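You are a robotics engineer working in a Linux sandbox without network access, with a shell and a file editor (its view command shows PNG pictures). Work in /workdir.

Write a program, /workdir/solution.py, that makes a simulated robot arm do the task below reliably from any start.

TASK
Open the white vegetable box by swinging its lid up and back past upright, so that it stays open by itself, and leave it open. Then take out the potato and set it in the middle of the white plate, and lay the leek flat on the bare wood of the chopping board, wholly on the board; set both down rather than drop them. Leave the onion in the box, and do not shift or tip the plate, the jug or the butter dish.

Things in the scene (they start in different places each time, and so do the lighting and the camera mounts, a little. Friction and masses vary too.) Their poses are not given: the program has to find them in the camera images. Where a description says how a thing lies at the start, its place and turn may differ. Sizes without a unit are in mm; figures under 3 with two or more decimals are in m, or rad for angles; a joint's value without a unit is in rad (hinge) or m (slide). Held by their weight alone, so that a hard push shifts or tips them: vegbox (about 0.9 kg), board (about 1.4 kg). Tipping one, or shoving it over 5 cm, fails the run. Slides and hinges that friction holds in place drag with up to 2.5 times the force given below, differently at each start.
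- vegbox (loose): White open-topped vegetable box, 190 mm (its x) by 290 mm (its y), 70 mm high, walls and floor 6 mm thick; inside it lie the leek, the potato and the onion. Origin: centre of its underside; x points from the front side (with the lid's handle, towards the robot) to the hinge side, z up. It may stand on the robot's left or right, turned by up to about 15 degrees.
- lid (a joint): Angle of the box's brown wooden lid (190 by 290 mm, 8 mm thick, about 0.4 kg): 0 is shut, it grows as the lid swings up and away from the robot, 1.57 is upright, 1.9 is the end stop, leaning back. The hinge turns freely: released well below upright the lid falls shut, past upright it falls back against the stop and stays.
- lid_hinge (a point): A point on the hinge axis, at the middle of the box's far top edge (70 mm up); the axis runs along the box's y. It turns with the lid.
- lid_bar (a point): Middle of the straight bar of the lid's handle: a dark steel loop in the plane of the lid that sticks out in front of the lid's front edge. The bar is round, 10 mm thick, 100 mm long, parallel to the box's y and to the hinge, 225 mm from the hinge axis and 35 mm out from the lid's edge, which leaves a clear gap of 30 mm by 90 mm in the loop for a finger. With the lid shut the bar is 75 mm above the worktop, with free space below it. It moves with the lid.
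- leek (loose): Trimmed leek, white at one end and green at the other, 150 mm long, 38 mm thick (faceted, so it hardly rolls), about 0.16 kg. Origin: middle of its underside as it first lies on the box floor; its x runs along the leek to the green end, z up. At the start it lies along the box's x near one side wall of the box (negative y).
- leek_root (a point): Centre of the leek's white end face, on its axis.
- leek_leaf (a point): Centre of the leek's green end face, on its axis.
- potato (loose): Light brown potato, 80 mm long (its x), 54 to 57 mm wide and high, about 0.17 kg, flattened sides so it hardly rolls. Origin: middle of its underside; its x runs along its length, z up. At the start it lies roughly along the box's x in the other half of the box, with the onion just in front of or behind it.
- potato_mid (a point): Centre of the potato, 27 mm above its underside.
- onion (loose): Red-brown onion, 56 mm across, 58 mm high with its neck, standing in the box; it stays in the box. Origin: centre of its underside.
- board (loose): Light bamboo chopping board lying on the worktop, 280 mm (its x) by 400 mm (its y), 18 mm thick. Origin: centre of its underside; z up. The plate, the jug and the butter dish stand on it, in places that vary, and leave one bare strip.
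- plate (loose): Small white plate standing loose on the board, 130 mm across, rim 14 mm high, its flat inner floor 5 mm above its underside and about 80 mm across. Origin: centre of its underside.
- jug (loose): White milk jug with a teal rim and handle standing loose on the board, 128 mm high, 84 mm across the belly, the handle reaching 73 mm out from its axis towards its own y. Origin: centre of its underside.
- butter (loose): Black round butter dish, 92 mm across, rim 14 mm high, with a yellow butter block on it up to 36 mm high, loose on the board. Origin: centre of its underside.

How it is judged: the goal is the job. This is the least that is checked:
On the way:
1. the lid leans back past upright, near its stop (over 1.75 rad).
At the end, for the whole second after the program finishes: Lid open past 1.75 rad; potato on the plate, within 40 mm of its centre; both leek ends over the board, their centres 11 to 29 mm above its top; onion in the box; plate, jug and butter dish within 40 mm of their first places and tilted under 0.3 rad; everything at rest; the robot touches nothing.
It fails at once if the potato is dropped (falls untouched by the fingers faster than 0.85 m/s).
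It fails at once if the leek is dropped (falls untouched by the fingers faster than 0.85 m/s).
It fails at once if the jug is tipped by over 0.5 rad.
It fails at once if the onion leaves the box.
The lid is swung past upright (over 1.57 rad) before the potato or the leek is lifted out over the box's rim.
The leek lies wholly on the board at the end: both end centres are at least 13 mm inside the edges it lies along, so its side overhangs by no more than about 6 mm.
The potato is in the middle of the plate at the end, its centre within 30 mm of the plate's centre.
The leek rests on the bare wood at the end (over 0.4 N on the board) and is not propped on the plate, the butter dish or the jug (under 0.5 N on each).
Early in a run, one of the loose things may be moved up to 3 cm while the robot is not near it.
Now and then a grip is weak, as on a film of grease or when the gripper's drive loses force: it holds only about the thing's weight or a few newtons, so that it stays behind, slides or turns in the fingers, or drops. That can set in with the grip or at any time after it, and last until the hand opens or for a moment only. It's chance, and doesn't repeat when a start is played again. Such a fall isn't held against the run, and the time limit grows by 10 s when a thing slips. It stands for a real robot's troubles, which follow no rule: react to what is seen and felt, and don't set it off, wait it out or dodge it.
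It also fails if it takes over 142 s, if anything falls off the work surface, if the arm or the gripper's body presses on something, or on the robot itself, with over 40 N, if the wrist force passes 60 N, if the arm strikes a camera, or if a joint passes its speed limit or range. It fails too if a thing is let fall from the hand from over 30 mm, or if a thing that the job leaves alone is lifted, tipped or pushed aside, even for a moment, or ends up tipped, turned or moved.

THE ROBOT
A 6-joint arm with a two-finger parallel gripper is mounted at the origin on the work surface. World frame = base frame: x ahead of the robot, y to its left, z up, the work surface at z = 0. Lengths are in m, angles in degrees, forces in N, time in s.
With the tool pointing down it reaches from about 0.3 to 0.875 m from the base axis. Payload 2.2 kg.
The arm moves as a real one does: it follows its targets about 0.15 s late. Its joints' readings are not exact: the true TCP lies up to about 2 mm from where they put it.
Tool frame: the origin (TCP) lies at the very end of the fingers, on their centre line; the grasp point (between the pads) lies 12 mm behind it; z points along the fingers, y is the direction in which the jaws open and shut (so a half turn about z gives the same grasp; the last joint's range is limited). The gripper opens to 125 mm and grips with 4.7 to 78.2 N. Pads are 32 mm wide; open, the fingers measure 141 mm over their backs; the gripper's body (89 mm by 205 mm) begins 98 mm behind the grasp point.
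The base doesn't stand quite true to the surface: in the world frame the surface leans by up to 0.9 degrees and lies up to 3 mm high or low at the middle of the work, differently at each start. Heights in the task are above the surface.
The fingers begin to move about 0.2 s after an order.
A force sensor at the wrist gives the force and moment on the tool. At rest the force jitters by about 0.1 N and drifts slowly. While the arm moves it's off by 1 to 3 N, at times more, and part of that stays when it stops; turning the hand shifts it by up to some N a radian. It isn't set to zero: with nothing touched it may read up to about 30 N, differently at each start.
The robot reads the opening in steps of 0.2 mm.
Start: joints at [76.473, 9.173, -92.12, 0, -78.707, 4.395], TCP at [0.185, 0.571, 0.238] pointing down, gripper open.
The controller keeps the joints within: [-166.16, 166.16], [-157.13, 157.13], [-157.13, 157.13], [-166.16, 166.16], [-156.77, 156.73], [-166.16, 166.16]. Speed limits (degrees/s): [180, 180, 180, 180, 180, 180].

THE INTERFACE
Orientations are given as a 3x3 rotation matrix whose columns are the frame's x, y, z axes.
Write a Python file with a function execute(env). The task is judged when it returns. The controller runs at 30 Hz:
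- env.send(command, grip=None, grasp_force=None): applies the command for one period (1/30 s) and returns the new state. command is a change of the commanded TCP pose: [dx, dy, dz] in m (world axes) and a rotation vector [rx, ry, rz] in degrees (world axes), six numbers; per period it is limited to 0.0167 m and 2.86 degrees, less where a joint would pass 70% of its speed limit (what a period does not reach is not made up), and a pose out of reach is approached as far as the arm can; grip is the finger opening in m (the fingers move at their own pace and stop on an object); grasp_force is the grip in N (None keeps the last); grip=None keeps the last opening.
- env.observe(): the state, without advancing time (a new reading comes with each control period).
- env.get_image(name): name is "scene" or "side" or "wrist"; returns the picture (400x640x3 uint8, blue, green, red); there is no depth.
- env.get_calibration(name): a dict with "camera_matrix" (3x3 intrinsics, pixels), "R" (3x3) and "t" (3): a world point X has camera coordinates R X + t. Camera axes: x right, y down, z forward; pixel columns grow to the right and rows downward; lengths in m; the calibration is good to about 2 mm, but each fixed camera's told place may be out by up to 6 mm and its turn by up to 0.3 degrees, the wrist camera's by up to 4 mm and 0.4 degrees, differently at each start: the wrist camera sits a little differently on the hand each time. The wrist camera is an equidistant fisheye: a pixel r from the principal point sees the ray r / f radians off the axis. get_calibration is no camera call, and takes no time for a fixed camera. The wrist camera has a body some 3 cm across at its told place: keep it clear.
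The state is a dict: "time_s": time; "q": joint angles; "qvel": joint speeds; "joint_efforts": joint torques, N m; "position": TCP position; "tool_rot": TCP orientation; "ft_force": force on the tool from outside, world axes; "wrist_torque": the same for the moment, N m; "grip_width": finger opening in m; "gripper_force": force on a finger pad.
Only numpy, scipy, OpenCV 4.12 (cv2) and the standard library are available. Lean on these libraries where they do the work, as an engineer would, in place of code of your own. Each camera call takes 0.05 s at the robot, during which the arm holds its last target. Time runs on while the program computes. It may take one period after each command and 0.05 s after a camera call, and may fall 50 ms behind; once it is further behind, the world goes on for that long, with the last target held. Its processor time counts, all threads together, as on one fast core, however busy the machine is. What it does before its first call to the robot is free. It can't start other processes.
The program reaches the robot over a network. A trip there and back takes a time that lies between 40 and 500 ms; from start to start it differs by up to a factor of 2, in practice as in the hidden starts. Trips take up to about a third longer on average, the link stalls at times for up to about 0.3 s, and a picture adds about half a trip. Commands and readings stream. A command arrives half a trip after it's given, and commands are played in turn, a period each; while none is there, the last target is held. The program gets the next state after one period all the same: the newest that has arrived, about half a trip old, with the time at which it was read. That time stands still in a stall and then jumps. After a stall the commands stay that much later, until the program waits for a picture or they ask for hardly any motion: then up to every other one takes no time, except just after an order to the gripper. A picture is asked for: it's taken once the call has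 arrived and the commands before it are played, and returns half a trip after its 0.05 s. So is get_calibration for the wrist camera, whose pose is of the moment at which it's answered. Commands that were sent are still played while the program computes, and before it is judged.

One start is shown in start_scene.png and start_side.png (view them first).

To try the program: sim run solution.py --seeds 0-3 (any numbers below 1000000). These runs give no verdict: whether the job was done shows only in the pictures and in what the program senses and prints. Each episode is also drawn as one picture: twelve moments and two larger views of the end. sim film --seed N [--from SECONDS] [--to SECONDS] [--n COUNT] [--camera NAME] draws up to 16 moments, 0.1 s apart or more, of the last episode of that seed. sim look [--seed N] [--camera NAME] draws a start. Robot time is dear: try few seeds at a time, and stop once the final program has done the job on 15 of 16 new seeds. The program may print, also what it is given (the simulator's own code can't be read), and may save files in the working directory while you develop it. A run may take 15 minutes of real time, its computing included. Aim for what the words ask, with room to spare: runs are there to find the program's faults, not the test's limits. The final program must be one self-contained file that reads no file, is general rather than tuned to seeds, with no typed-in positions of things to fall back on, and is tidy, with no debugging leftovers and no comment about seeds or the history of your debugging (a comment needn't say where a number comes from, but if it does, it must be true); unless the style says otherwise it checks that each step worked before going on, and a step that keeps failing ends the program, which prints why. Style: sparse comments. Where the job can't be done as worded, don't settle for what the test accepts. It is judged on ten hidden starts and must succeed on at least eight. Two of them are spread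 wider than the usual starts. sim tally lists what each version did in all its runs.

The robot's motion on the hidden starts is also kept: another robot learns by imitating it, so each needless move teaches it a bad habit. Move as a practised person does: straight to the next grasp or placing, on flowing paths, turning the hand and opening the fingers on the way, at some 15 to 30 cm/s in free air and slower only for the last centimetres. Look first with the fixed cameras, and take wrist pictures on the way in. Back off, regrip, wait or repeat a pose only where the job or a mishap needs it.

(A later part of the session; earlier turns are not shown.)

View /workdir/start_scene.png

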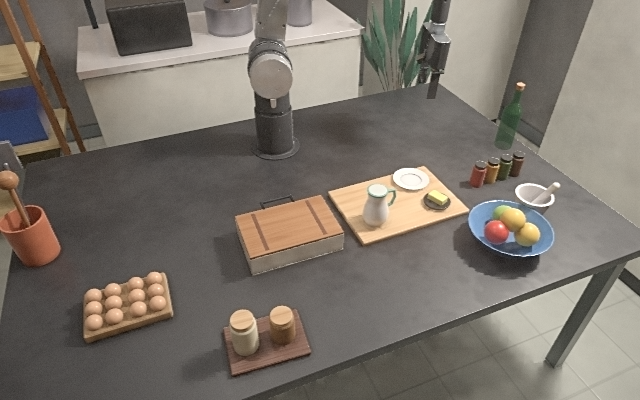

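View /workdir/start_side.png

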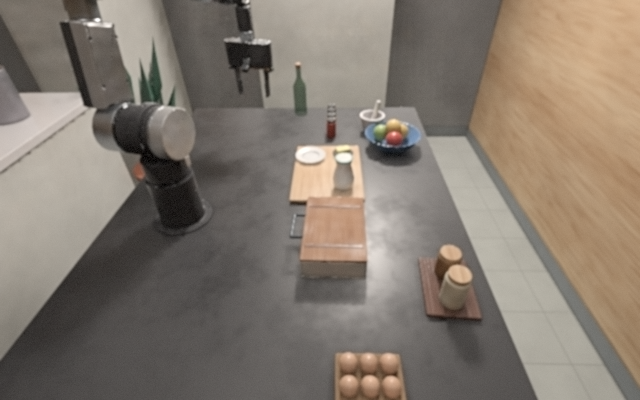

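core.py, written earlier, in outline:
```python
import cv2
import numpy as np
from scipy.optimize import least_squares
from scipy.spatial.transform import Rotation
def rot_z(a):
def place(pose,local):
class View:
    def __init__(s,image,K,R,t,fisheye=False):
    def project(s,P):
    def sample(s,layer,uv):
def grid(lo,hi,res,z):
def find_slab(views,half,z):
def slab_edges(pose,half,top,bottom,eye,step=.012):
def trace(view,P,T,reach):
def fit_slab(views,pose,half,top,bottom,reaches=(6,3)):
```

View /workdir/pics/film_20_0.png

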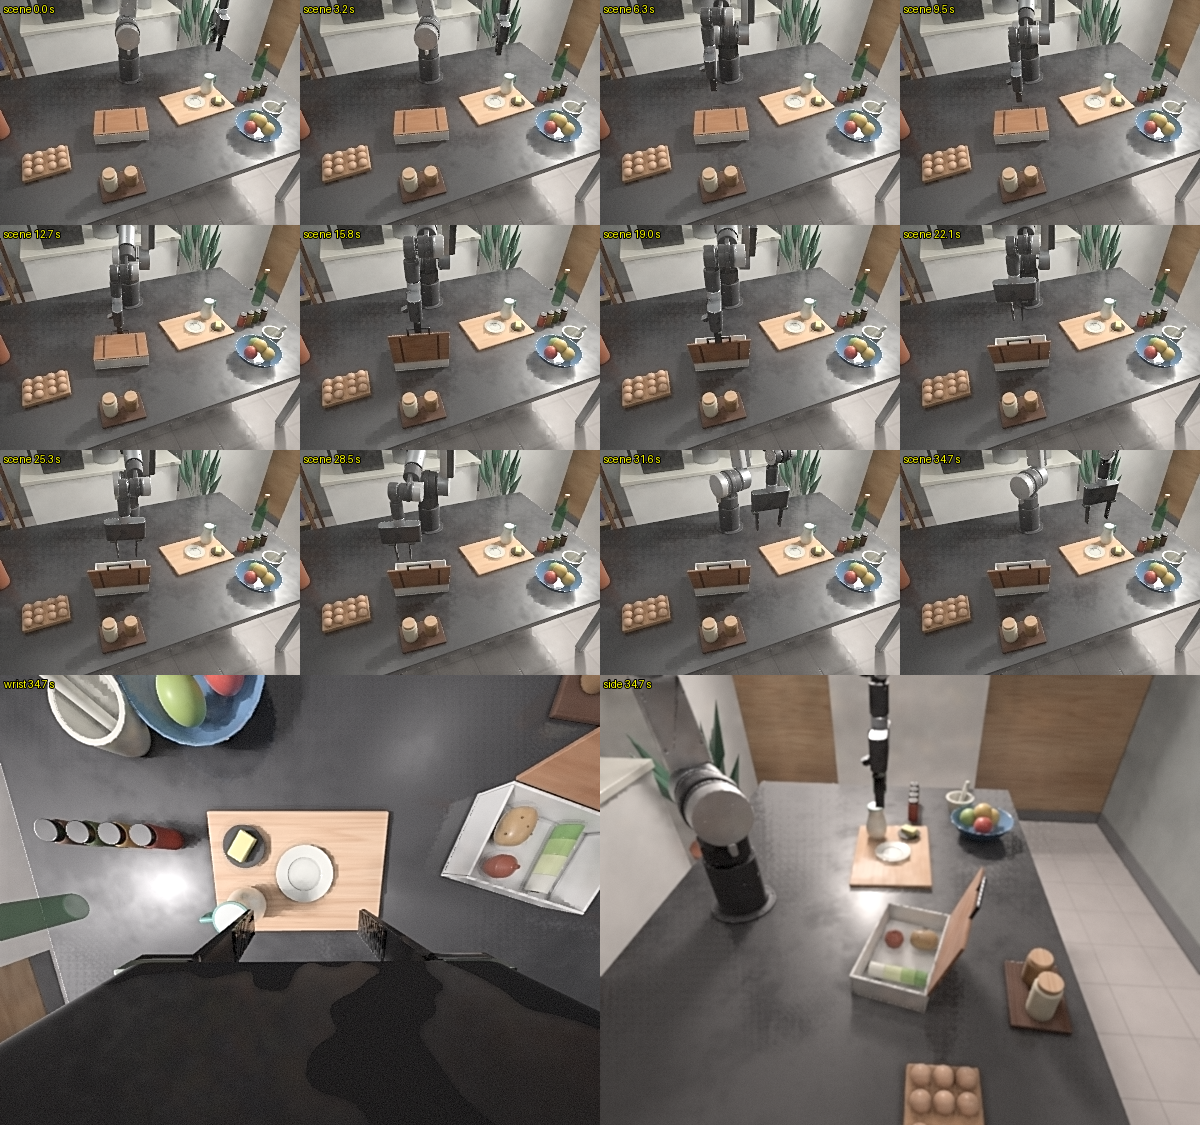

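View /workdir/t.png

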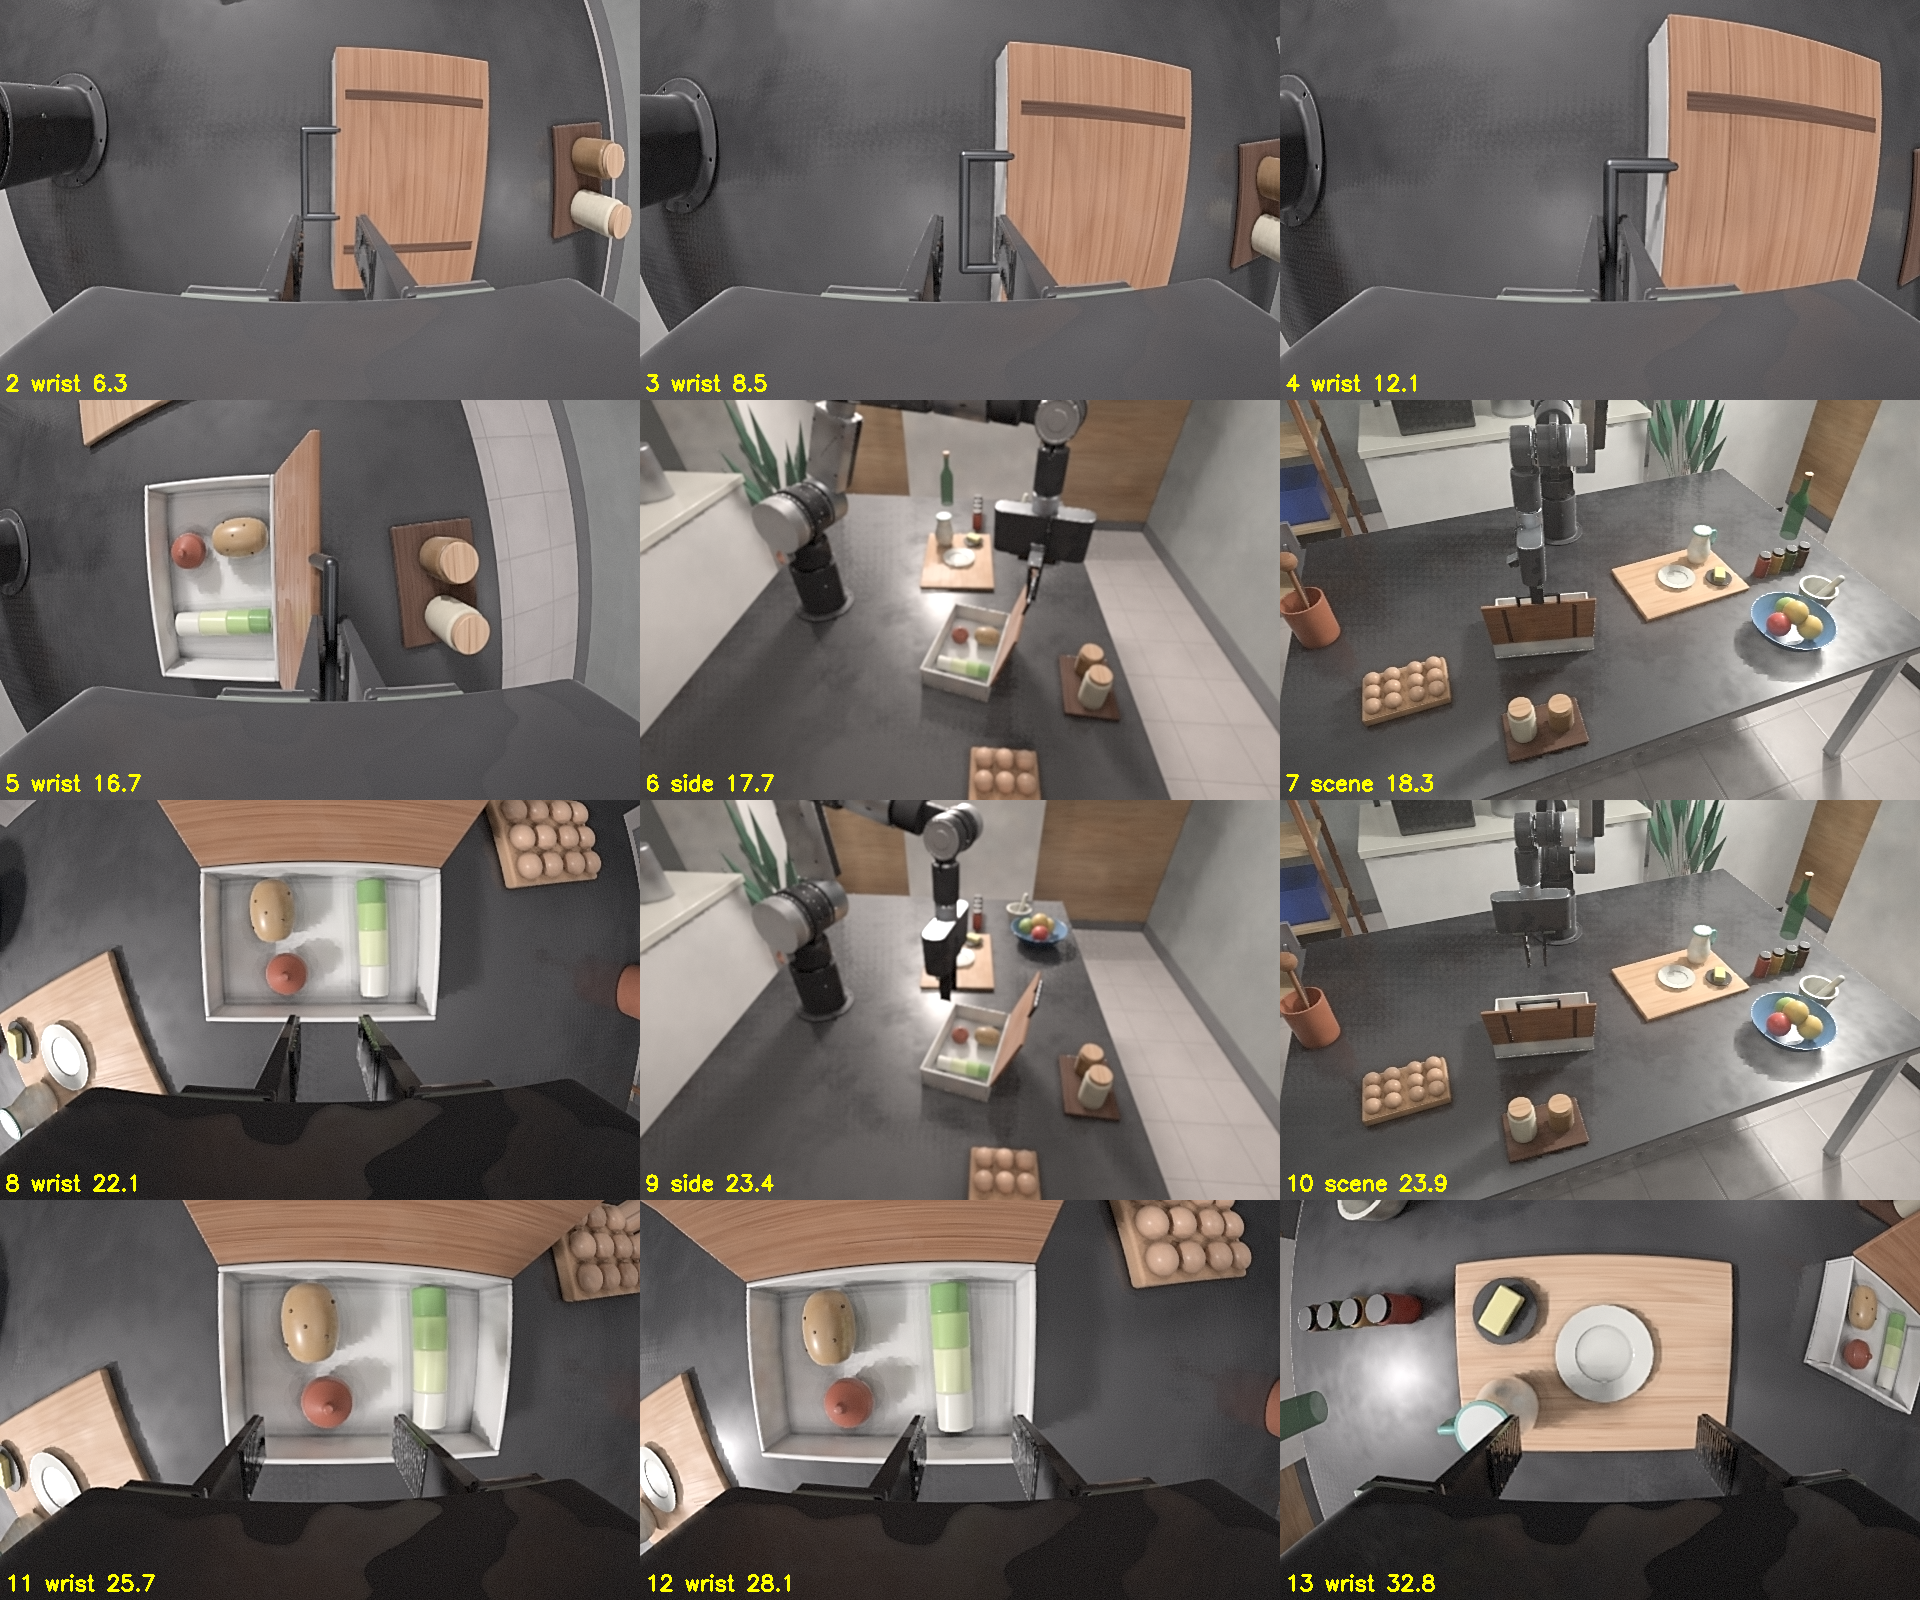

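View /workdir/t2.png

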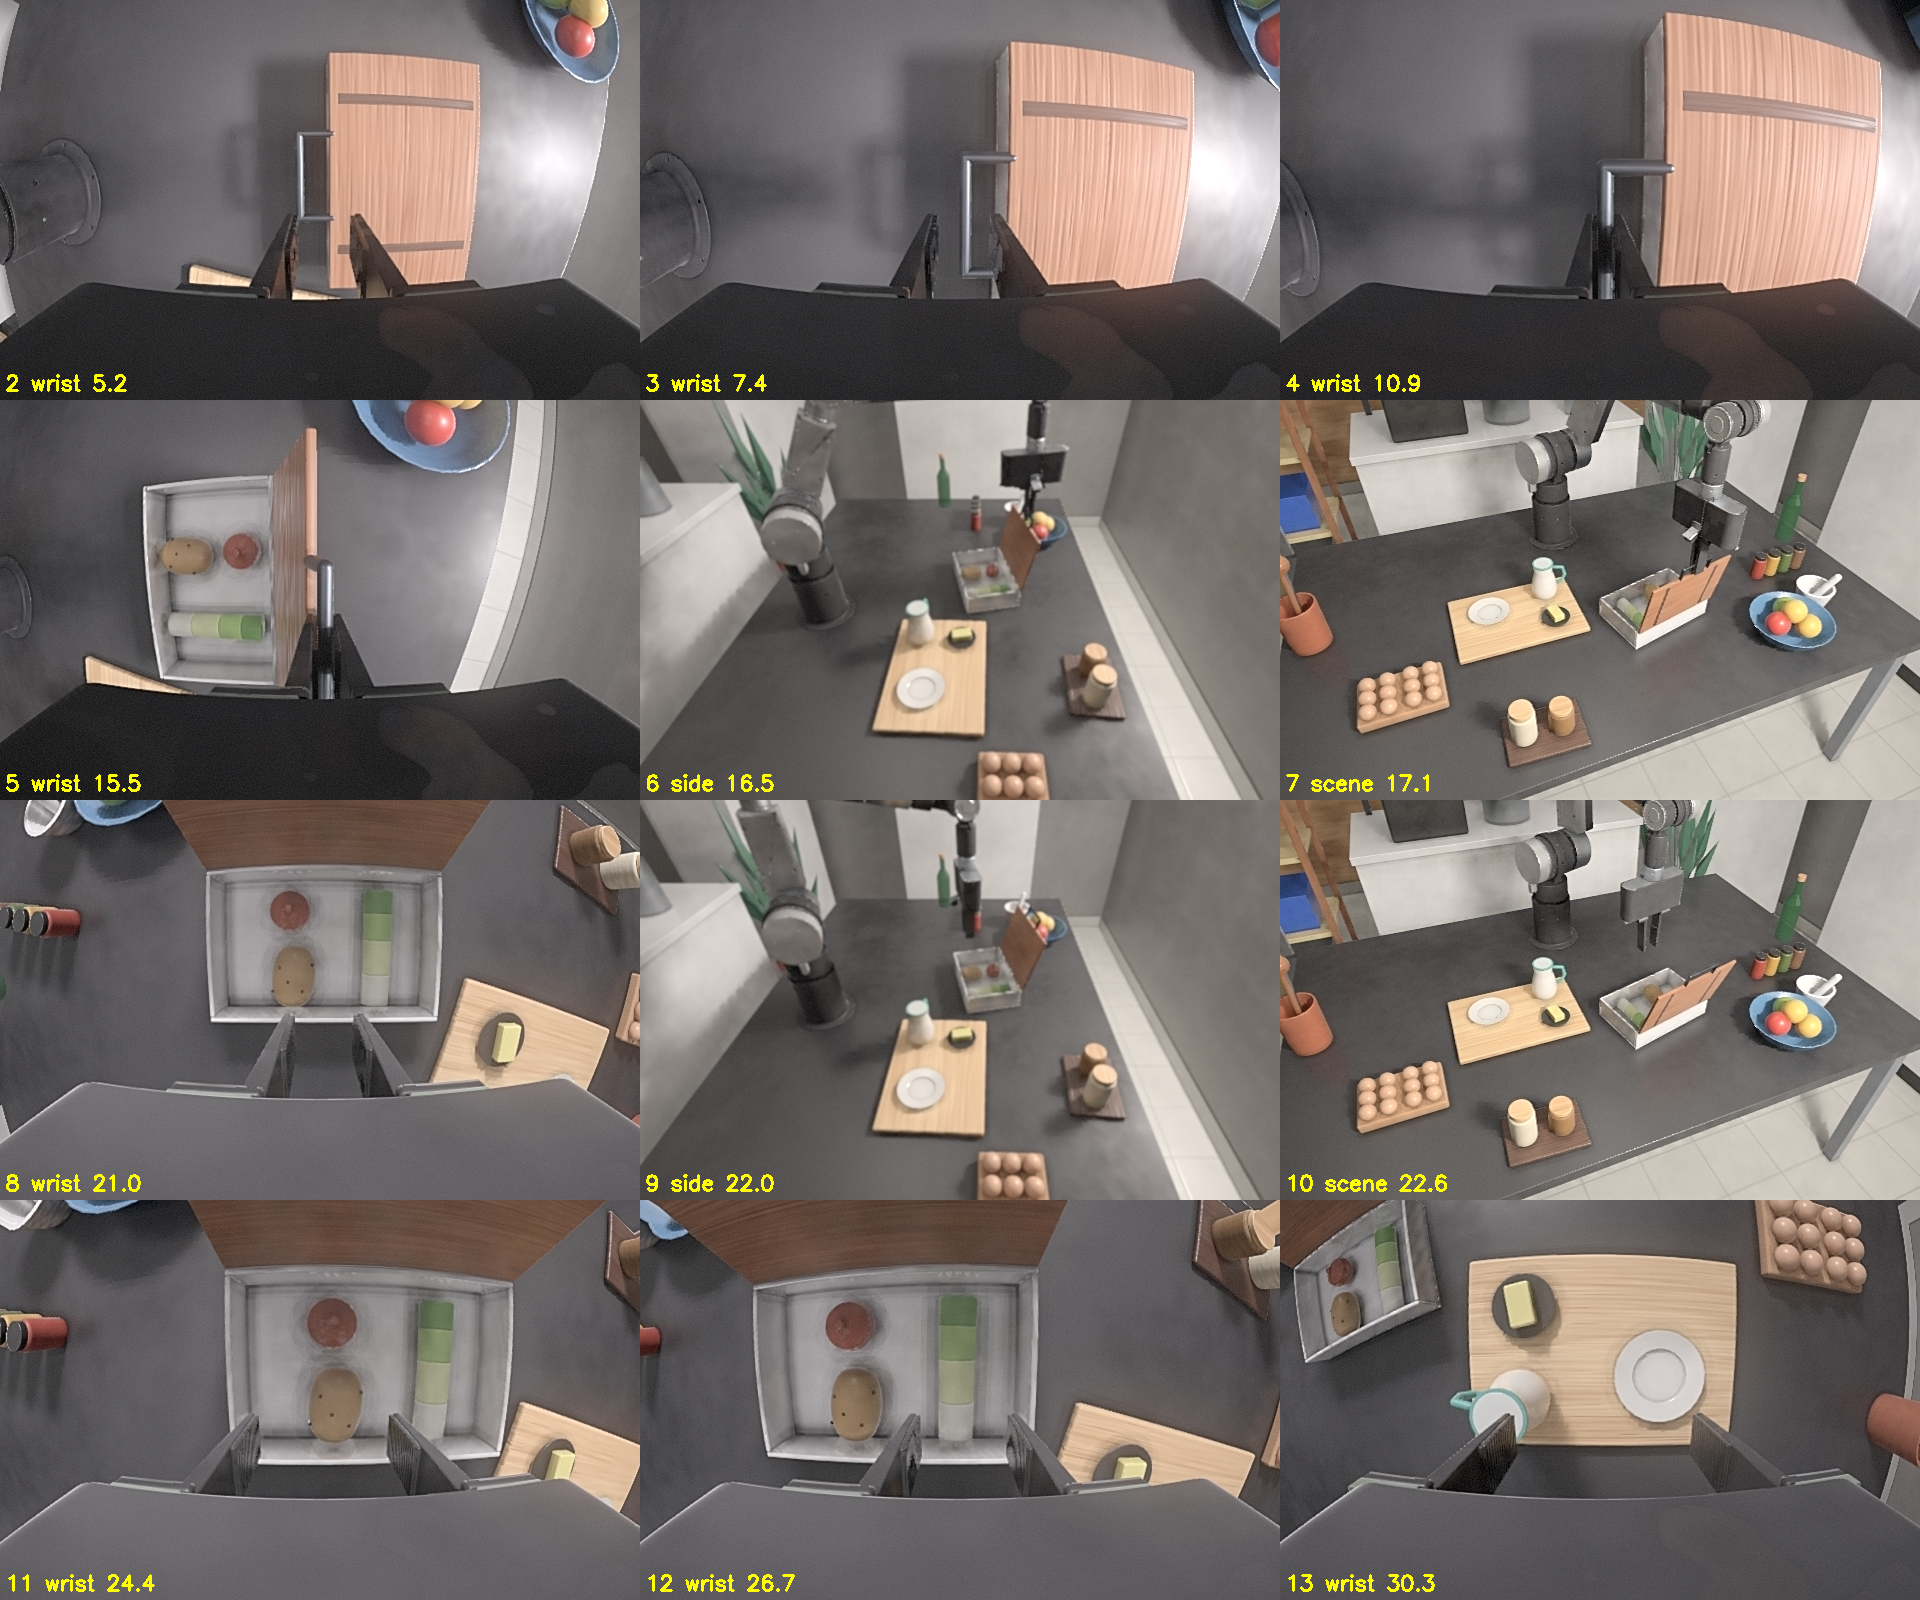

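```bash
cd /workdir; cat > lg.py <<'E'
import pickle,sys,numpy as np
np.set_printoptions(precision=4,suppress=True,linewidth=200)
d=pickle.load(open(sys.argv[1],'rb'));t0,t1,k=float(sys.argv[2]),float(sys.argv[3]),int(sys.argv[4])
c=np.array([.1846,.571,.2385]);f0=d['log'][0][3]['ft_force']
for i,(cm,g,gf,st) in enumerate(d['log']):
    c=c+cm[:3]
    if t0<=st['time_s']<=t1 and i%k==0: print(i,'%.2f'%st['time_s'],c,st['position'],(st['ft_force']-f0).round(1),g,'%.4f %.1f'%(st['grip_width'],st['gripper_force']))
E
python3 lg.py runs/r213833_2885.pkl 0 20 4; python3 lg.py runs/r213833_2886.pkl 7 18 4
```

```text
0 1.67 [0.1846 0.571  0.2385] [0.1837 0.5711 0.2384] [0. 0. 0.] 0.036 0.1251 0.0
4 1.81 [0.1848 0.5703 0.2385] [0.1837 0.5711 0.2383] [-0.1  0.1  0.1] 0.036 0.1251 0.0
8 1.92 [0.1873 0.5615 0.2383] [0.1837 0.5711 0.2383] [-0.1 -0.1  0.1] 0.036 0.1251 0.0
12 2.02 [0.1938 0.5382 0.2377] [0.1837 0.5711 0.2383] [-0.2  0.1  0. ] 0.036 0.1251 0.0
16 2.19 [0.2026 0.5068 0.237 ] [0.1837 0.5711 0.2383] [-0.2 -0.  -0.2] 0.036 0.1251 0.0
20 2.29 [0.2116 0.4747 0.2362] [0.1837 0.5711 0.2389] [-0.3  1.  -0.1] 0.036 0.1139 0.0
24 2.48 [0.2206 0.4426 0.2355] [0.1877 0.5574 0.2387] [-1.2  1.8 -0.3] 0.036 0.0656 0.0
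28 2.56 [0.2296 0.4106 0.2347] [0.1919 0.5427 0.2382] [-0.5  1.   0.5] 0.036 0.0441 0.0
32 2.69 [0.2386 0.3785 0.234 ] [0.2004 0.5137 0.2385] [-0.7  0.5 -0.2] 0.036 0.0364 0.0
36 2.88 [0.2476 0.3464 0.2332] [0.2124 0.4717 0.2382] [ 0.4 -1.2 -0.2] 0.036 0.0361 0.0
40 3.02 [0.2566 0.3143 0.2324] [0.219  0.4495 0.2379] [-1.8 -0.5  1.6] 0.036 0.0361 0.0
44 3.09 [0.2656 0.2822 0.2317] [0.2235 0.4352 0.237 ] [0.  2.9 0.4] 0.036 0.0361 0.0
48 3.26 [0.2745 0.2501 0.2309] [0.2344 0.3968 0.2365] [0.6 0.4 0.4] 0.036 0.0361 0.0
52 3.41 [0.2835 0.218  0.2302] [0.2446 0.3609 0.2359] [-1.3 -0.4  0.7] 0.036 0.0361 0.0
56 3.52 [0.2925 0.1859 0.2294] [0.252  0.3349 0.2354] [ 0.5  0.9 -0.9] 0.036 0.0361 0.0
60 3.66 [0.3015 0.1539 0.2286] [0.2617 0.3008 0.2346] [-1.3 -0.2 -0.8] 0.036 0.0361 0.0
64 3.76 [0.3105 0.1218 0.2279] [0.2686 0.2768 0.2341] [ 0.3 -0.1  1. ] 0.036 0.0361 0.0
68 3.90 [0.3195 0.0897 0.2271] [0.2783 0.2427 0.2333] [-0.  -0.5 -1.3] 0.036 0.0361 0.0
72 4.05 [0.3285 0.0576 0.2264] [0.2886 0.2066 0.2324] [-0.   0.   0.5] 0.036 0.0361 0.0
76 4.19 [0.3375 0.0255 0.2256] [0.2983 0.1725 0.2316] [ 0.6 -1.2  0.4] 0.036 0.0361 0.0
80 4.33 [ 0.3465 -0.0066  0.2249] [0.3074 0.1403 0.2308] [-1.1  0.3  0.4] 0.036 0.0361 0.0
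84 4.40 [ 0.3555 -0.0387  0.2241] [0.3126 0.1223 0.2304] [-1.6  0.8  0.2] 0.036 0.0361 0.0
88 4.60 [ 0.3645 -0.0708  0.2233] [0.3256 0.0737 0.2294] [0.5 0.8 0.2] 0.036 0.0361 0.0
92 4.68 [ 0.3735 -0.1028  0.2226] [0.33   0.0533 0.2281] [-1.1 -2.1  0.7] 0.036 0.0361 0.0
96 4.84 [ 0.3825 -0.1349  0.2218] [0.3403 0.0152 0.2267] [-0.6 -0.2  0. ] 0.036 0.0361 0.0
100 4.92 [ 0.3914 -0.1666  0.2211] [ 0.3458 -0.0048  0.2263] [-0.1  0.4  1. ] 0.036 0.0361 0.0
104 5.14 [ 0.3984 -0.1917  0.2205] [ 0.3603 -0.0568  0.2251] [-2.9 -0.7 -2.7] 0.036 0.0361 0.0
108 5.22 [ 0.4014 -0.2025  0.2202] [ 0.3653 -0.0748  0.2247] [ 0.8 -1.1  0.1] 0.036 0.0361 0.0
112 5.41 [ 0.4018 -0.2038  0.2202] [ 0.3781 -0.1208  0.2236] [-1.5  1.5 -1.5] 0.036 0.0361 0.0
116 5.53 [ 0.4018 -0.2038  0.2202] [ 0.3864 -0.1507  0.2229] [-0.1 -0.3  1. ] None 0.0361 0.0
120 6.76 [ 0.4018 -0.2038  0.2202] [ 0.4018 -0.2038  0.2202] [-0.6  0.3  0.1] None 0.0361 0.0
124 6.88 [ 0.4017 -0.2036  0.2195] [ 0.4018 -0.2038  0.2202] [-0.7  0.2  0.1] None 0.0361 0.0
128 7.03 [ 0.4003 -0.2011  0.2108] [ 0.4018 -0.2038  0.2202] [-0.5  0.2  0. ] None 0.0361 0.0
132 7.16 [ 0.3966 -0.1946  0.1878] [ 0.4018 -0.2038  0.2202] [-0.6  0.4  0.1] None 0.0361 0.0
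136 7.28 [ 0.3918 -0.186   0.1574] [ 0.4018 -0.2038  0.2202] [-0.6  0.4 -0.1] None 0.0361 0.0
140 7.42 [ 0.3881 -0.1794  0.1337] [ 0.4023 -0.2041  0.2202] [-1.2  0.5  0.2] None 0.0361 0.0
144 7.56 [ 0.3866 -0.1767  0.1243] [ 0.402  -0.2034  0.2137] [0.3 0.4 0.2] None 0.0361 0.0
148 7.64 [ 0.3865 -0.1765  0.1234] [ 0.3998 -0.2009  0.2051] [-1.2 -0.7  1. ] None 0.0361 0.0
152 7.83 [ 0.3865 -0.1765  0.1234] [ 0.3944 -0.1908  0.1713] [-0.   1.2 -0.3] None 0.0361 0.0
156 8.97 [ 0.3865 -0.1765  0.1234] [ 0.3865 -0.1766  0.1234] [-0.6 -0.1  0.2] None 0.0361 0.0
160 9.08 [ 0.3865 -0.1765  0.1231] [ 0.3865 -0.1766  0.1235] [-0.8  0.2  0.2] None 0.0361 0.0
164 9.22 [ 0.3865 -0.1765  0.1195] [ 0.3865 -0.1766  0.1234] [-0.7 -0.   0.2] None 0.0361 0.0
168 9.32 [ 0.3865 -0.1764  0.1098] [ 0.3865 -0.1766  0.1234] [-0.7  0.2  0.2] None 0.0361 0.0
172 9.45 [ 0.3865 -0.1764  0.0968] [ 0.3865 -0.1766  0.1234] [-0.6  0.2  0.1] None 0.0361 0.0
176 9.64 [ 0.3864 -0.1764  0.0834] [ 0.3866 -0.1766  0.1229] [-0.  -0.3  0.4] None 0.0361 0.0
180 9.78 [ 0.3864 -0.1763  0.0706] [ 0.387  -0.1767  0.1204] [-0.6  0.1  0.8] None 0.0361 0.0
184 9.92 [ 0.3864 -0.1763  0.0616] [ 0.3869 -0.1767  0.1123] [-0.8  0.7 -0.1] None 0.0361 0.0
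188 10.04 [ 0.3864 -0.1763  0.0586] [ 0.3864 -0.1765  0.1007] [-0.7  1.1 -0.2] None 0.0361 0.0
192 10.18 [ 0.3864 -0.1763  0.0584] [ 0.3862 -0.1765  0.0867] [-0.8  1.  -0.1] None 0.0361 0.0
196 10.32 [ 0.3864 -0.1763  0.0584] [ 0.3862 -0.1764  0.0739] [-0.7 -0.4 -0.1] 0.0 0.0361 0.0
200 10.43 [ 0.3864 -0.1763  0.0584] [ 0.386  -0.1762  0.0649] [-0.3  0.4 -0.2] 0.0 0.0361 0.0
204 10.56 [ 0.3864 -0.1763  0.0584] [ 0.3861 -0.1762  0.06  ] [-0.6  0.2 -0.2] 0.0 0.0361 0.0
208 10.72 [ 0.3864 -0.1763  0.0584] [ 0.3868 -0.1764  0.0589] [-0.5  0.1  0.5] 0.0 0.0361 0.0
212 10.86 [ 0.3864 -0.1763  0.0584] [ 0.3868 -0.1765  0.0588] [-0.6  0.1  0.3] 0.0 0.0361 0.0
216 10.97 [ 0.3864 -0.1763  0.0584] [ 0.3867 -0.1764  0.0586] [-0.6  0.3  0.2] 0.0 0.0229 0.0
220 11.07 [ 0.3864 -0.1763  0.0584] [ 0.3858 -0.1762  0.0586] [-3.4  1.   2.4] 0.0 0.0097 10.0
224 11.22 [ 0.3864 -0.1763  0.0584] [ 0.3858 -0.1762  0.0585] [-3.4  1.1  4.3] 0.0 0.0097 10.0
228 11.37 [ 0.3864 -0.1763  0.0584] [ 0.3858 -0.1762  0.0585] [-3.8  1.2  5.2] None 0.0097 10.0
232 12.51 [ 0.3864 -0.1763  0.0584] [ 0.3858 -0.1762  0.0585] [-3.6  1.4  5.4] None 0.0097 10.0
236 12.64 [ 0.3865 -0.1763  0.0588] [ 0.3858 -0.1762  0.0585] [-3.6  1.2  5.6] None 0.0097 10.0
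240 12.76 [ 0.3868 -0.1764  0.0643] [ 0.3858 -0.1762  0.0585] [-3.7  1.2  5.5] None 0.0097 10.0
244 12.91 [ 0.3882 -0.1768  0.0787] [ 0.3858 -0.1762  0.0585] [-3.7  1.2  5.5] None 0.0097 10.0
248 13.04 [ 0.3913 -0.1775  0.098 ] [ 0.3858 -0.1762  0.0585] [-3.7  1.3  5.6] None 0.0097 10.0
252 13.17 [ 0.3959 -0.1787  0.1173] [ 0.3858 -0.1762  0.0585] [-3.3  1.2  5.1] None 0.0097 10.0
256 13.23 [ 0.4023 -0.1802  0.1362] [ 0.3858 -0.1762  0.0586] [-0.9  0.  -0.1] None 0.0097 10.0
260 13.38 [ 0.4102 -0.1822  0.1544] [ 0.3858 -0.1762  0.0652] [ 1.3 -0.3 -3.8] None 0.0097 10.0
264 13.57 [ 0.4197 -0.1845  0.1718] [ 0.3883 -0.1769  0.0909] [-2.7 -0.9 -2.8] None 0.0097 10.0
268 13.68 [ 0.4306 -0.1872  0.1882] [ 0.3915 -0.1776  0.1067] [-2.5 -0.1 -1.5] None 0.0097 10.0
272 13.82 [ 0.4429 -0.1902  0.2036] [ 0.3975 -0.179   0.1269] [-5.2 -0.  -1.6] None 0.0097 10.0
276 13.96 [ 0.4565 -0.1936  0.2179] [ 0.4058 -0.181   0.1457] [-5.3  0.1  0. ] None 0.0097 10.0
280 14.12 [ 0.4713 -0.1972  0.2308] [ 0.4171 -0.1839  0.1675] [-3.5  0.4 -0.1] None 0.0097 10.0
284 14.24 [ 0.4871 -0.2011  0.2423] [ 0.4266 -0.1863  0.1831] [-4.4  0.2 -0.6] None 0.0097 10.0
288 14.38 [ 0.5039 -0.2052  0.2523] [ 0.4384 -0.1892  0.1989] [-3.9 -0.6  1. ] None 0.0097 10.0
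292 14.48 [ 0.5214 -0.2095  0.2608] [ 0.4489 -0.1918  0.2109] [-4.6  1.   1.4] None 0.0097 10.0
296 14.64 [ 0.5396 -0.214   0.2676] [ 0.4658 -0.1959  0.227 ] [-4.5  0.3  1.4] None 0.0097 10.0
300 14.78 [ 0.5583 -0.2186  0.2727] [ 0.4811 -0.1997  0.2391] [-4.4  0.4  4. ] None 0.0097 10.0
304 14.89 [ 0.5774 -0.2233  0.2761] [ 0.4954 -0.2032  0.2486] [-5.5  0.1  3.1] None 0.0097 10.0
308 14.99 [ 0.5967 -0.2281  0.2777] [ 0.5082 -0.2064  0.2559] [-6.   1.   5.1] None 0.0097 10.0
312 15.18 [ 0.6161 -0.2329  0.2776] [ 0.5342 -0.2128  0.2677] [-5.4  2.5  9. ] None 0.0097 10.0
316 15.25 [ 0.6354 -0.2376  0.2757] [ 0.5438 -0.2152  0.2712] [-5.   2.3 10.1] None 0.0097 10.0
320 15.44 [ 0.6532 -0.242   0.2724] [ 0.5724 -0.2222  0.2786] [-3.2  1.5 13.4] None 0.0097 10.0
324 15.57 [ 0.6645 -0.2448  0.2698] [ 0.5914 -0.2268  0.2812] [-2.1  0.9 14. ] None 0.0097 10.0
328 15.66 [ 0.6676 -0.2455  0.269 ] [ 0.6055 -0.2302  0.282 ] [-0.   0.4 13.5] None 0.0097 10.0
332 15.82 [ 0.6677 -0.2456  0.2689] [ 0.6297 -0.2361  0.2813] [ 0.6  1.  14.3] None 0.0097 10.0
336 15.97 [ 0.6677 -0.2456  0.2689] [ 0.6517 -0.2415  0.2782] [ 2.4  1.2 13.6] None 0.0097 10.0
340 18.38 [ 0.6677 -0.2456  0.2689] [ 0.6742 -0.2468  0.2727] [ 2.9  0.4 12.4] 0.04 0.0097 10.0
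344 18.52 [ 0.6677 -0.2456  0.2689] [ 0.6742 -0.2469  0.2727] [ 3.1  0.2 12.3] 0.04 0.0097 10.0
348 18.56 [ 0.6677 -0.2456  0.2689] [ 0.6742 -0.2468  0.2727] [ 2.9  0.2 12.3] 0.04 0.0097 10.0
352 18.77 [ 0.6677 -0.2456  0.2689] [ 0.6742 -0.2469  0.2727] [ 2.9  0.2 12.2] 0.04 0.0097 10.0
356 18.88 [ 0.6677 -0.2456  0.2689] [ 0.6741 -0.2468  0.2726] [ 4.  -0.5  4.7] 0.04 0.0100 0.5
360 19.04 [ 0.6677 -0.2456  0.2689] [ 0.6696 -0.2455  0.2676] [-0.9 -0.  -0.7] 0.04 0.0366 0.2
364 19.18 [ 0.6677 -0.2456  0.2689] [ 0.6696 -0.2455  0.268 ] [0.5 0.2 0.9] 0.04 0.0398 0.5
368 19.29 [ 0.6677 -0.2456  0.2707] [ 0.6688 -0.2453  0.2683] [-0.1 -0.1  0.3] 0.04 0.0400 0.4
372 19.39 [ 0.6677 -0.2456  0.2834] [ 0.6683 -0.2452  0.2685] [-0.1 -0.  -0. ] 0.04 0.0400 0.3
376 19.50 [ 0.6647 -0.2448  0.3077] [ 0.668  -0.2451  0.2686] [-0.1 -0.2 -0.1] 0.04 0.0400 0.3
380 19.72 [ 0.65   -0.2412  0.3253] [ 0.6678 -0.245   0.2687] [-0.2 -0.  -0.1] 0.04 0.0400 0.3
384 19.82 [ 0.6229 -0.2345  0.33  ] [ 0.6675 -0.2449  0.2689] [ 0.1 -0.4  0. ] 0.04 0.0400 0.3
388 19.93 [ 0.5921 -0.227   0.3309] [ 0.6659 -0.2443  0.2712] [-0.6 -0.2 -1.8] 0.04 0.0400 0.2
128 7.87 [0.4271 0.1255 0.1165] [0.4272 0.1252 0.1166] [1.5 1.7 0.1] None 0.0361 0.0
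132 7.99 [0.4271 0.1255 0.1151] [0.4271 0.1253 0.1165] [1.6 1.7 0.3] None 0.0361 0.0
136 8.12 [0.4271 0.1255 0.1085] [0.4271 0.1254 0.1165] [1.8 1.6 0. ] None 0.0361 0.0
140 8.28 [0.427  0.1255 0.0965] [0.4271 0.1254 0.1165] [ 1.4  1.6 -0.1] None 0.0361 0.0
144 8.39 [0.427  0.1255 0.0832] [0.4271 0.1254 0.1165] [1.7 1.5 0. ] None 0.0361 0.0
148 8.53 [0.427  0.1255 0.0699] [0.4275 0.1255 0.1157] [1.4 1.7 0.4] None 0.0361 0.0
152 8.68 [0.4269 0.1256 0.0584] [0.4277 0.1255 0.1103] [ 1.3  1.6 -0.2] None 0.0361 0.0
156 8.80 [0.4269 0.1256 0.0525] [0.4273 0.1254 0.1003] [ 1.9  1.3 -0.1] None 0.0361 0.0
160 8.93 [0.4269 0.1256 0.0514] [0.4268 0.1253 0.088 ] [ 0.6  1.9 -0.8] None 0.0361 0.0
164 9.05 [0.4269 0.1256 0.0514] [0.4268 0.1254 0.0757] [ 2.4  1.6 -0.7] None 0.0361 0.0
168 9.22 [0.4269 0.1256 0.0514] [0.4266 0.1254 0.0608] [ 1.9  1.8 -0. ] 0.0 0.0361 0.0
172 9.35 [0.4269 0.1256 0.0514] [0.4264 0.1253 0.0538] [ 1.3  1.3 -0.6] 0.0 0.0361 0.0
176 9.47 [0.4269 0.1256 0.0514] [0.427  0.1255 0.0521] [ 1.6  1.6 -0.2] 0.0 0.0361 0.0
180 9.53 [0.4269 0.1256 0.0514] [0.4272 0.1256 0.052 ] [ 1.5  1.7 -0.2] 0.0 0.0361 0.0
184 9.72 [0.4269 0.1256 0.0514] [0.4273 0.1256 0.0518] [1.8 1.7 0. ] 0.0 0.0357 0.0
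188 9.88 [0.4269 0.1256 0.0514] [0.4284 0.1261 0.052 ] [1.8 1.9 0.2] 0.0 0.0089 10.0
192 9.99 [0.4269 0.1256 0.0514] [0.4283 0.126  0.0517] [ 3.6  2.1 -1.9] 0.0 0.0089 10.0
196 10.12 [0.4269 0.1256 0.0514] [0.4283 0.126  0.0517] [ 4.   2.4 -0.9] None 0.0089 10.0
200 10.28 [0.4269 0.1256 0.0514] [0.4278 0.1258 0.0517] [ 4.1  2.  -1.3] None 0.0089 10.0
204 11.45 [0.4269 0.1256 0.0515] [0.4272 0.1256 0.0516] [4.7 2.8 2. ] None 0.0089 10.0
208 11.54 [0.4271 0.1256 0.0535] [0.4273 0.1256 0.0516] [4.6 2.9 1.9] None 0.0089 10.0
212 11.68 [0.4279 0.1258 0.0635] [0.4273 0.1256 0.0516] [4.7 2.7 1.9] None 0.0089 10.0
216 11.84 [0.43   0.1263 0.0812] [0.4273 0.1256 0.0516] [4.6 2.6 2.1] None 0.0089 10.0
220 11.98 [0.4339 0.1272 0.1008] [0.4272 0.1256 0.0516] [5.6 2.7 1. ] None 0.0089 10.0
224 12.12 [0.4394 0.1284 0.1199] [0.4235 0.1241 0.0525] [ 3.7  2.8 -3.4] None 0.0089 10.0
228 12.25 [0.4466 0.1301 0.1384] [0.4224 0.1236 0.0632] [ 0.   1.1 -2.4] None 0.0089 10.0
232 12.37 [0.4554 0.1321 0.1562] [0.4257 0.1252 0.0794] [-1.6  0.  -2.4] None 0.0089 10.0
236 12.50 [0.4656 0.1344 0.1732] [0.4333 0.1278 0.0996] [-0.7  1.1  0.6] None 0.0089 10.1
240 12.65 [0.4773 0.1371 0.1891] [0.4389 0.129  0.1183] [ 0.4  2.1 -0.9] None 0.0089 10.1
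244 12.78 [0.4903 0.1401 0.204 ] [0.4458 0.1304 0.1366] [-0.8  1.5 -0.8] None 0.0089 10.2
248 12.91 [0.5046 0.1433 0.2175] [0.4543 0.1323 0.1541] [ 0.2  2.1 -0.6] None 0.0089 10.1
252 12.97 [0.5199 0.1468 0.2298] [0.4586 0.1332 0.1617] [ 0.1  2.6 -0.2] None 0.0089 10.1
256 13.17 [0.5363 0.1506 0.2405] [0.4751 0.1369 0.1862] [ 0.1  3.1 -0.2] None 0.0089 10.1
260 13.32 [0.5535 0.1545 0.2498] [0.4894 0.1401 0.203 ] [ 0.6  2.9 -1.8] None 0.0089 10.1
264 13.45 [0.5715 0.1586 0.2574] [0.5036 0.1434 0.2166] [-0.2  0.5 -1. ] None 0.0089 10.1
268 13.57 [0.59   0.1629 0.2634] [0.5167 0.1463 0.2274] [0.2 1.4 0.3] None 0.0089 10.1
272 13.70 [0.609  0.1672 0.2677] [0.5329 0.15   0.2384] [ 0.3  1.3 -2.1] None 0.0089 10.0
276 13.82 [0.6283 0.1716 0.2702] [0.5476 0.1533 0.2469] [ 0.3  0.1 -1.2] None 0.0089 10.0
280 13.92 [0.6478 0.1761 0.2709] [0.5609 0.1563 0.2532] [-0.5  1.4  1.1] None 0.0089 10.0
284 14.07 [0.6672 0.1805 0.2699] [0.5827 0.1613 0.2613] [0.3 1.4 0.3] None 0.0089 10.0
288 14.22 [0.6863 0.1849 0.2672] [0.6041 0.1662 0.2666] [-0.3  1.4  3.6] None 0.0089 10.0
292 14.32 [0.7016 0.1884 0.264 ] [0.6185 0.1695 0.2687] [-0.1  2.1  1.3] None 0.0089 10.0
296 14.46 [0.7084 0.19   0.2622] [0.6379 0.1739 0.27  ] [0.5 3.5 0.2] None 0.0089 10.0
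300 14.64 [0.7093 0.1902 0.262 ] [0.6646 0.18   0.2689] [1.2 2.3 0.7] None 0.0089 10.0
304 14.78 [0.7093 0.1902 0.262 ] [0.6836 0.1844 0.266 ] [ 2.5  2.1 -0.2] None 0.0089 10.0
308 14.91 [0.7093 0.1902 0.262 ] [0.6994 0.188  0.2623] [2.5 2.4 1.5] None 0.0089 10.0
312 17.22 [0.7093 0.1902 0.262 ] [0.7095 0.1902 0.2621] [ 0.2  1.2 -7.8] 0.04 0.0089 10.0
316 17.42 [0.7093 0.1902 0.262 ] [0.7095 0.1902 0.2621] [ 0.2  1.5 -7.9] 0.04 0.0089 10.0
320 17.52 [0.7093 0.1902 0.262 ] [0.7095 0.1901 0.262 ] [ 0.4  1.3 -7.9] 0.04 0.0089 10.0
324 17.70 [0.7093 0.1902 0.262 ] [0.7095 0.1901 0.262 ] [ 0.4  1.4 -7.9] 0.04 0.0089 10.0
328 17.82 [0.7093 0.1902 0.262 ] [0.7121 0.1903 0.2659] [2.1 1.8 0.3] 0.04 0.0299 0.3
332 17.97 [0.7093 0.1902 0.262 ] [0.7121 0.1903 0.2658] [ 2.1  2.1 -0.5] 0.04 0.0394 0.2
```

```bash
cd /workdir; cat > kin.py <<'E'
import pickle,glob,numpy as np,cv2
from core import *
np.set_printoptions(precision=4,suppress=True,linewidth=200)
S=[l[3] for f in glob.glob('runs/*.pkl') for l in pickle.load(open(f,'rb'))['log']]
q=np.radians([s['q'] for s in S]);P=np.array([s['position'] for s in S]);Z=np.array([s['tool_rot'][:,2] for s in S])
r=P[:,0]*np.cos(q[:,0])+P[:,1]*np.sin(q[:,0]); lat=-P[:,0]*np.sin(q[:,0])+P[:,1]*np.cos(q[:,0])
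a,b=q[:,1],q[:,1]-q[:,2]
A=np.c_[a*0+1,np.sin(a),np.cos(a),np.sin(b),np.cos(b)]
print(np.linalg.lstsq(A,r,rcond=None)[:2],np.linalg.lstsq(A,P[:,2],rcond=None)[:2],lat.mean(),lat.std())
d=pickle.load(open('runs/r213833_2885.pkl','rb'))
W=[c for n,c,s in d['cals'] if n=='wrist'][1:]; I=[p[1] for p in d['pics'] if p[0]=='wrist']
def ray(c,uv,fish):
    K=c['camera_matrix'];x=(np.array(uv)-K[:2,2])/K[0,0]
    if fish: t=np.linalg.norm(x); v=np.r_[x/t*np.sin(t),np.cos(t)]
    else: v=np.r_[x,1]/np.linalg.norm(np.r_[x,1])
    return -c['R'].T@c['t'],c['R'].T@v
def tri(*rs):
    A=sum(np.eye(3)-np.outer(v,v) for o,v in rs);return np.linalg.solve(A,sum((np.eye(3)-np.outer(v,v))@o for o,v in rs))
sc=d['cals'][0][1];sd=d['cals'][1][1]
print('red spice top',tri(ray(sc,(486,153),0),ray(W[-1],(100,108),1)))
print('yellow fruit',tri(ray(sc,(516,203),0),ray(sd,(400,119),0)))
cv2.imwrite('t.png',np.hstack([cv2.resize(d['pics'][0][1][50:270,420:600],None,fx=4,fy=4),cv2.resize(d['pics'][1][1][0:220,270:450],None,fx=4,fy=4)]))
for f,pts in (('runs/r213833_2885.pkl',dict(pot=(310,115),onion=(315,205),g1=(430,100),g2=(430,130),g3=(430,170),w=(430,210),floor=(370,180),lid=(350,30),board=(100,240))),('runs/r213833_2886.pkl',dict(pot=(335,210),onion=(320,125),g1=(435,115),g2=(435,145),g3=(432,180),w=(430,215),floor=(380,180),lid=(350,30),board=(530,230)))):
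    im=pickle.load(open(f,'rb'))['pics'][11][1]
    print({k:im[v-3:v+4,u-3:u+4].mean((0,1)).round().tolist() for k,(u,v) in pts.items()})
ims=[pickle.load(open(f,'rb'))['pics'][11][1][40:290,200:540] for f in sorted(glob.glob('runs/*'))]
cv2.imwrite('t2.png',cv2.resize(np.hstack(ims),None,fx=2.8,fy=2.8,interpolation=cv2.INTER_CUBIC))
E
python3 kin.py
```

View /workdir/t.png

View /workdir/t2.png

```text
(array([ 0.0462,  0.402 , -0.0077,  0.5086,  0.0161]), array([0.0026])) (array([-0.0527, -0.    ,  0.404 , -0.001 ,  0.5447]), array([0.])) -0.045919844669818695 0.00025742191692638635
red spice top [0.5189 0.5952 0.1108]
yellow fruit [0.7922 0.4964 0.1293]
{'pot': [121.0, 153.0, 184.0], 'onion': [120.0, 134.0, 198.0], 'g1': [120.0, 176.0, 144.0], 'g2': [121.0, 171.0, 154.0], 'g3': [191.0, 227.0, 225.0], 'w': [223.0, 231.0, 234.0], 'floor': [166.0, 170.0, 175.0], 'lid': [97.0, 123.0, 165.0], 'board': [182.0, 204.0, 233.0]}
{'pot': [94.0, 116.0, 138.0], 'onion': [67.0, 73.0, 106.0], 'g1': [85.0, 116.0, 99.0], 'g2': [104.0, 141.0, 128.0], 'g3': [135.0, 161.0, 160.0], 'w': [161.0, 166.0, 170.0], 'floor': [159.0, 159.0, 163.0], 'lid': [60.0, 72.0, 99.0], 'board': [160.0, 193.0, 229.0]}
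```

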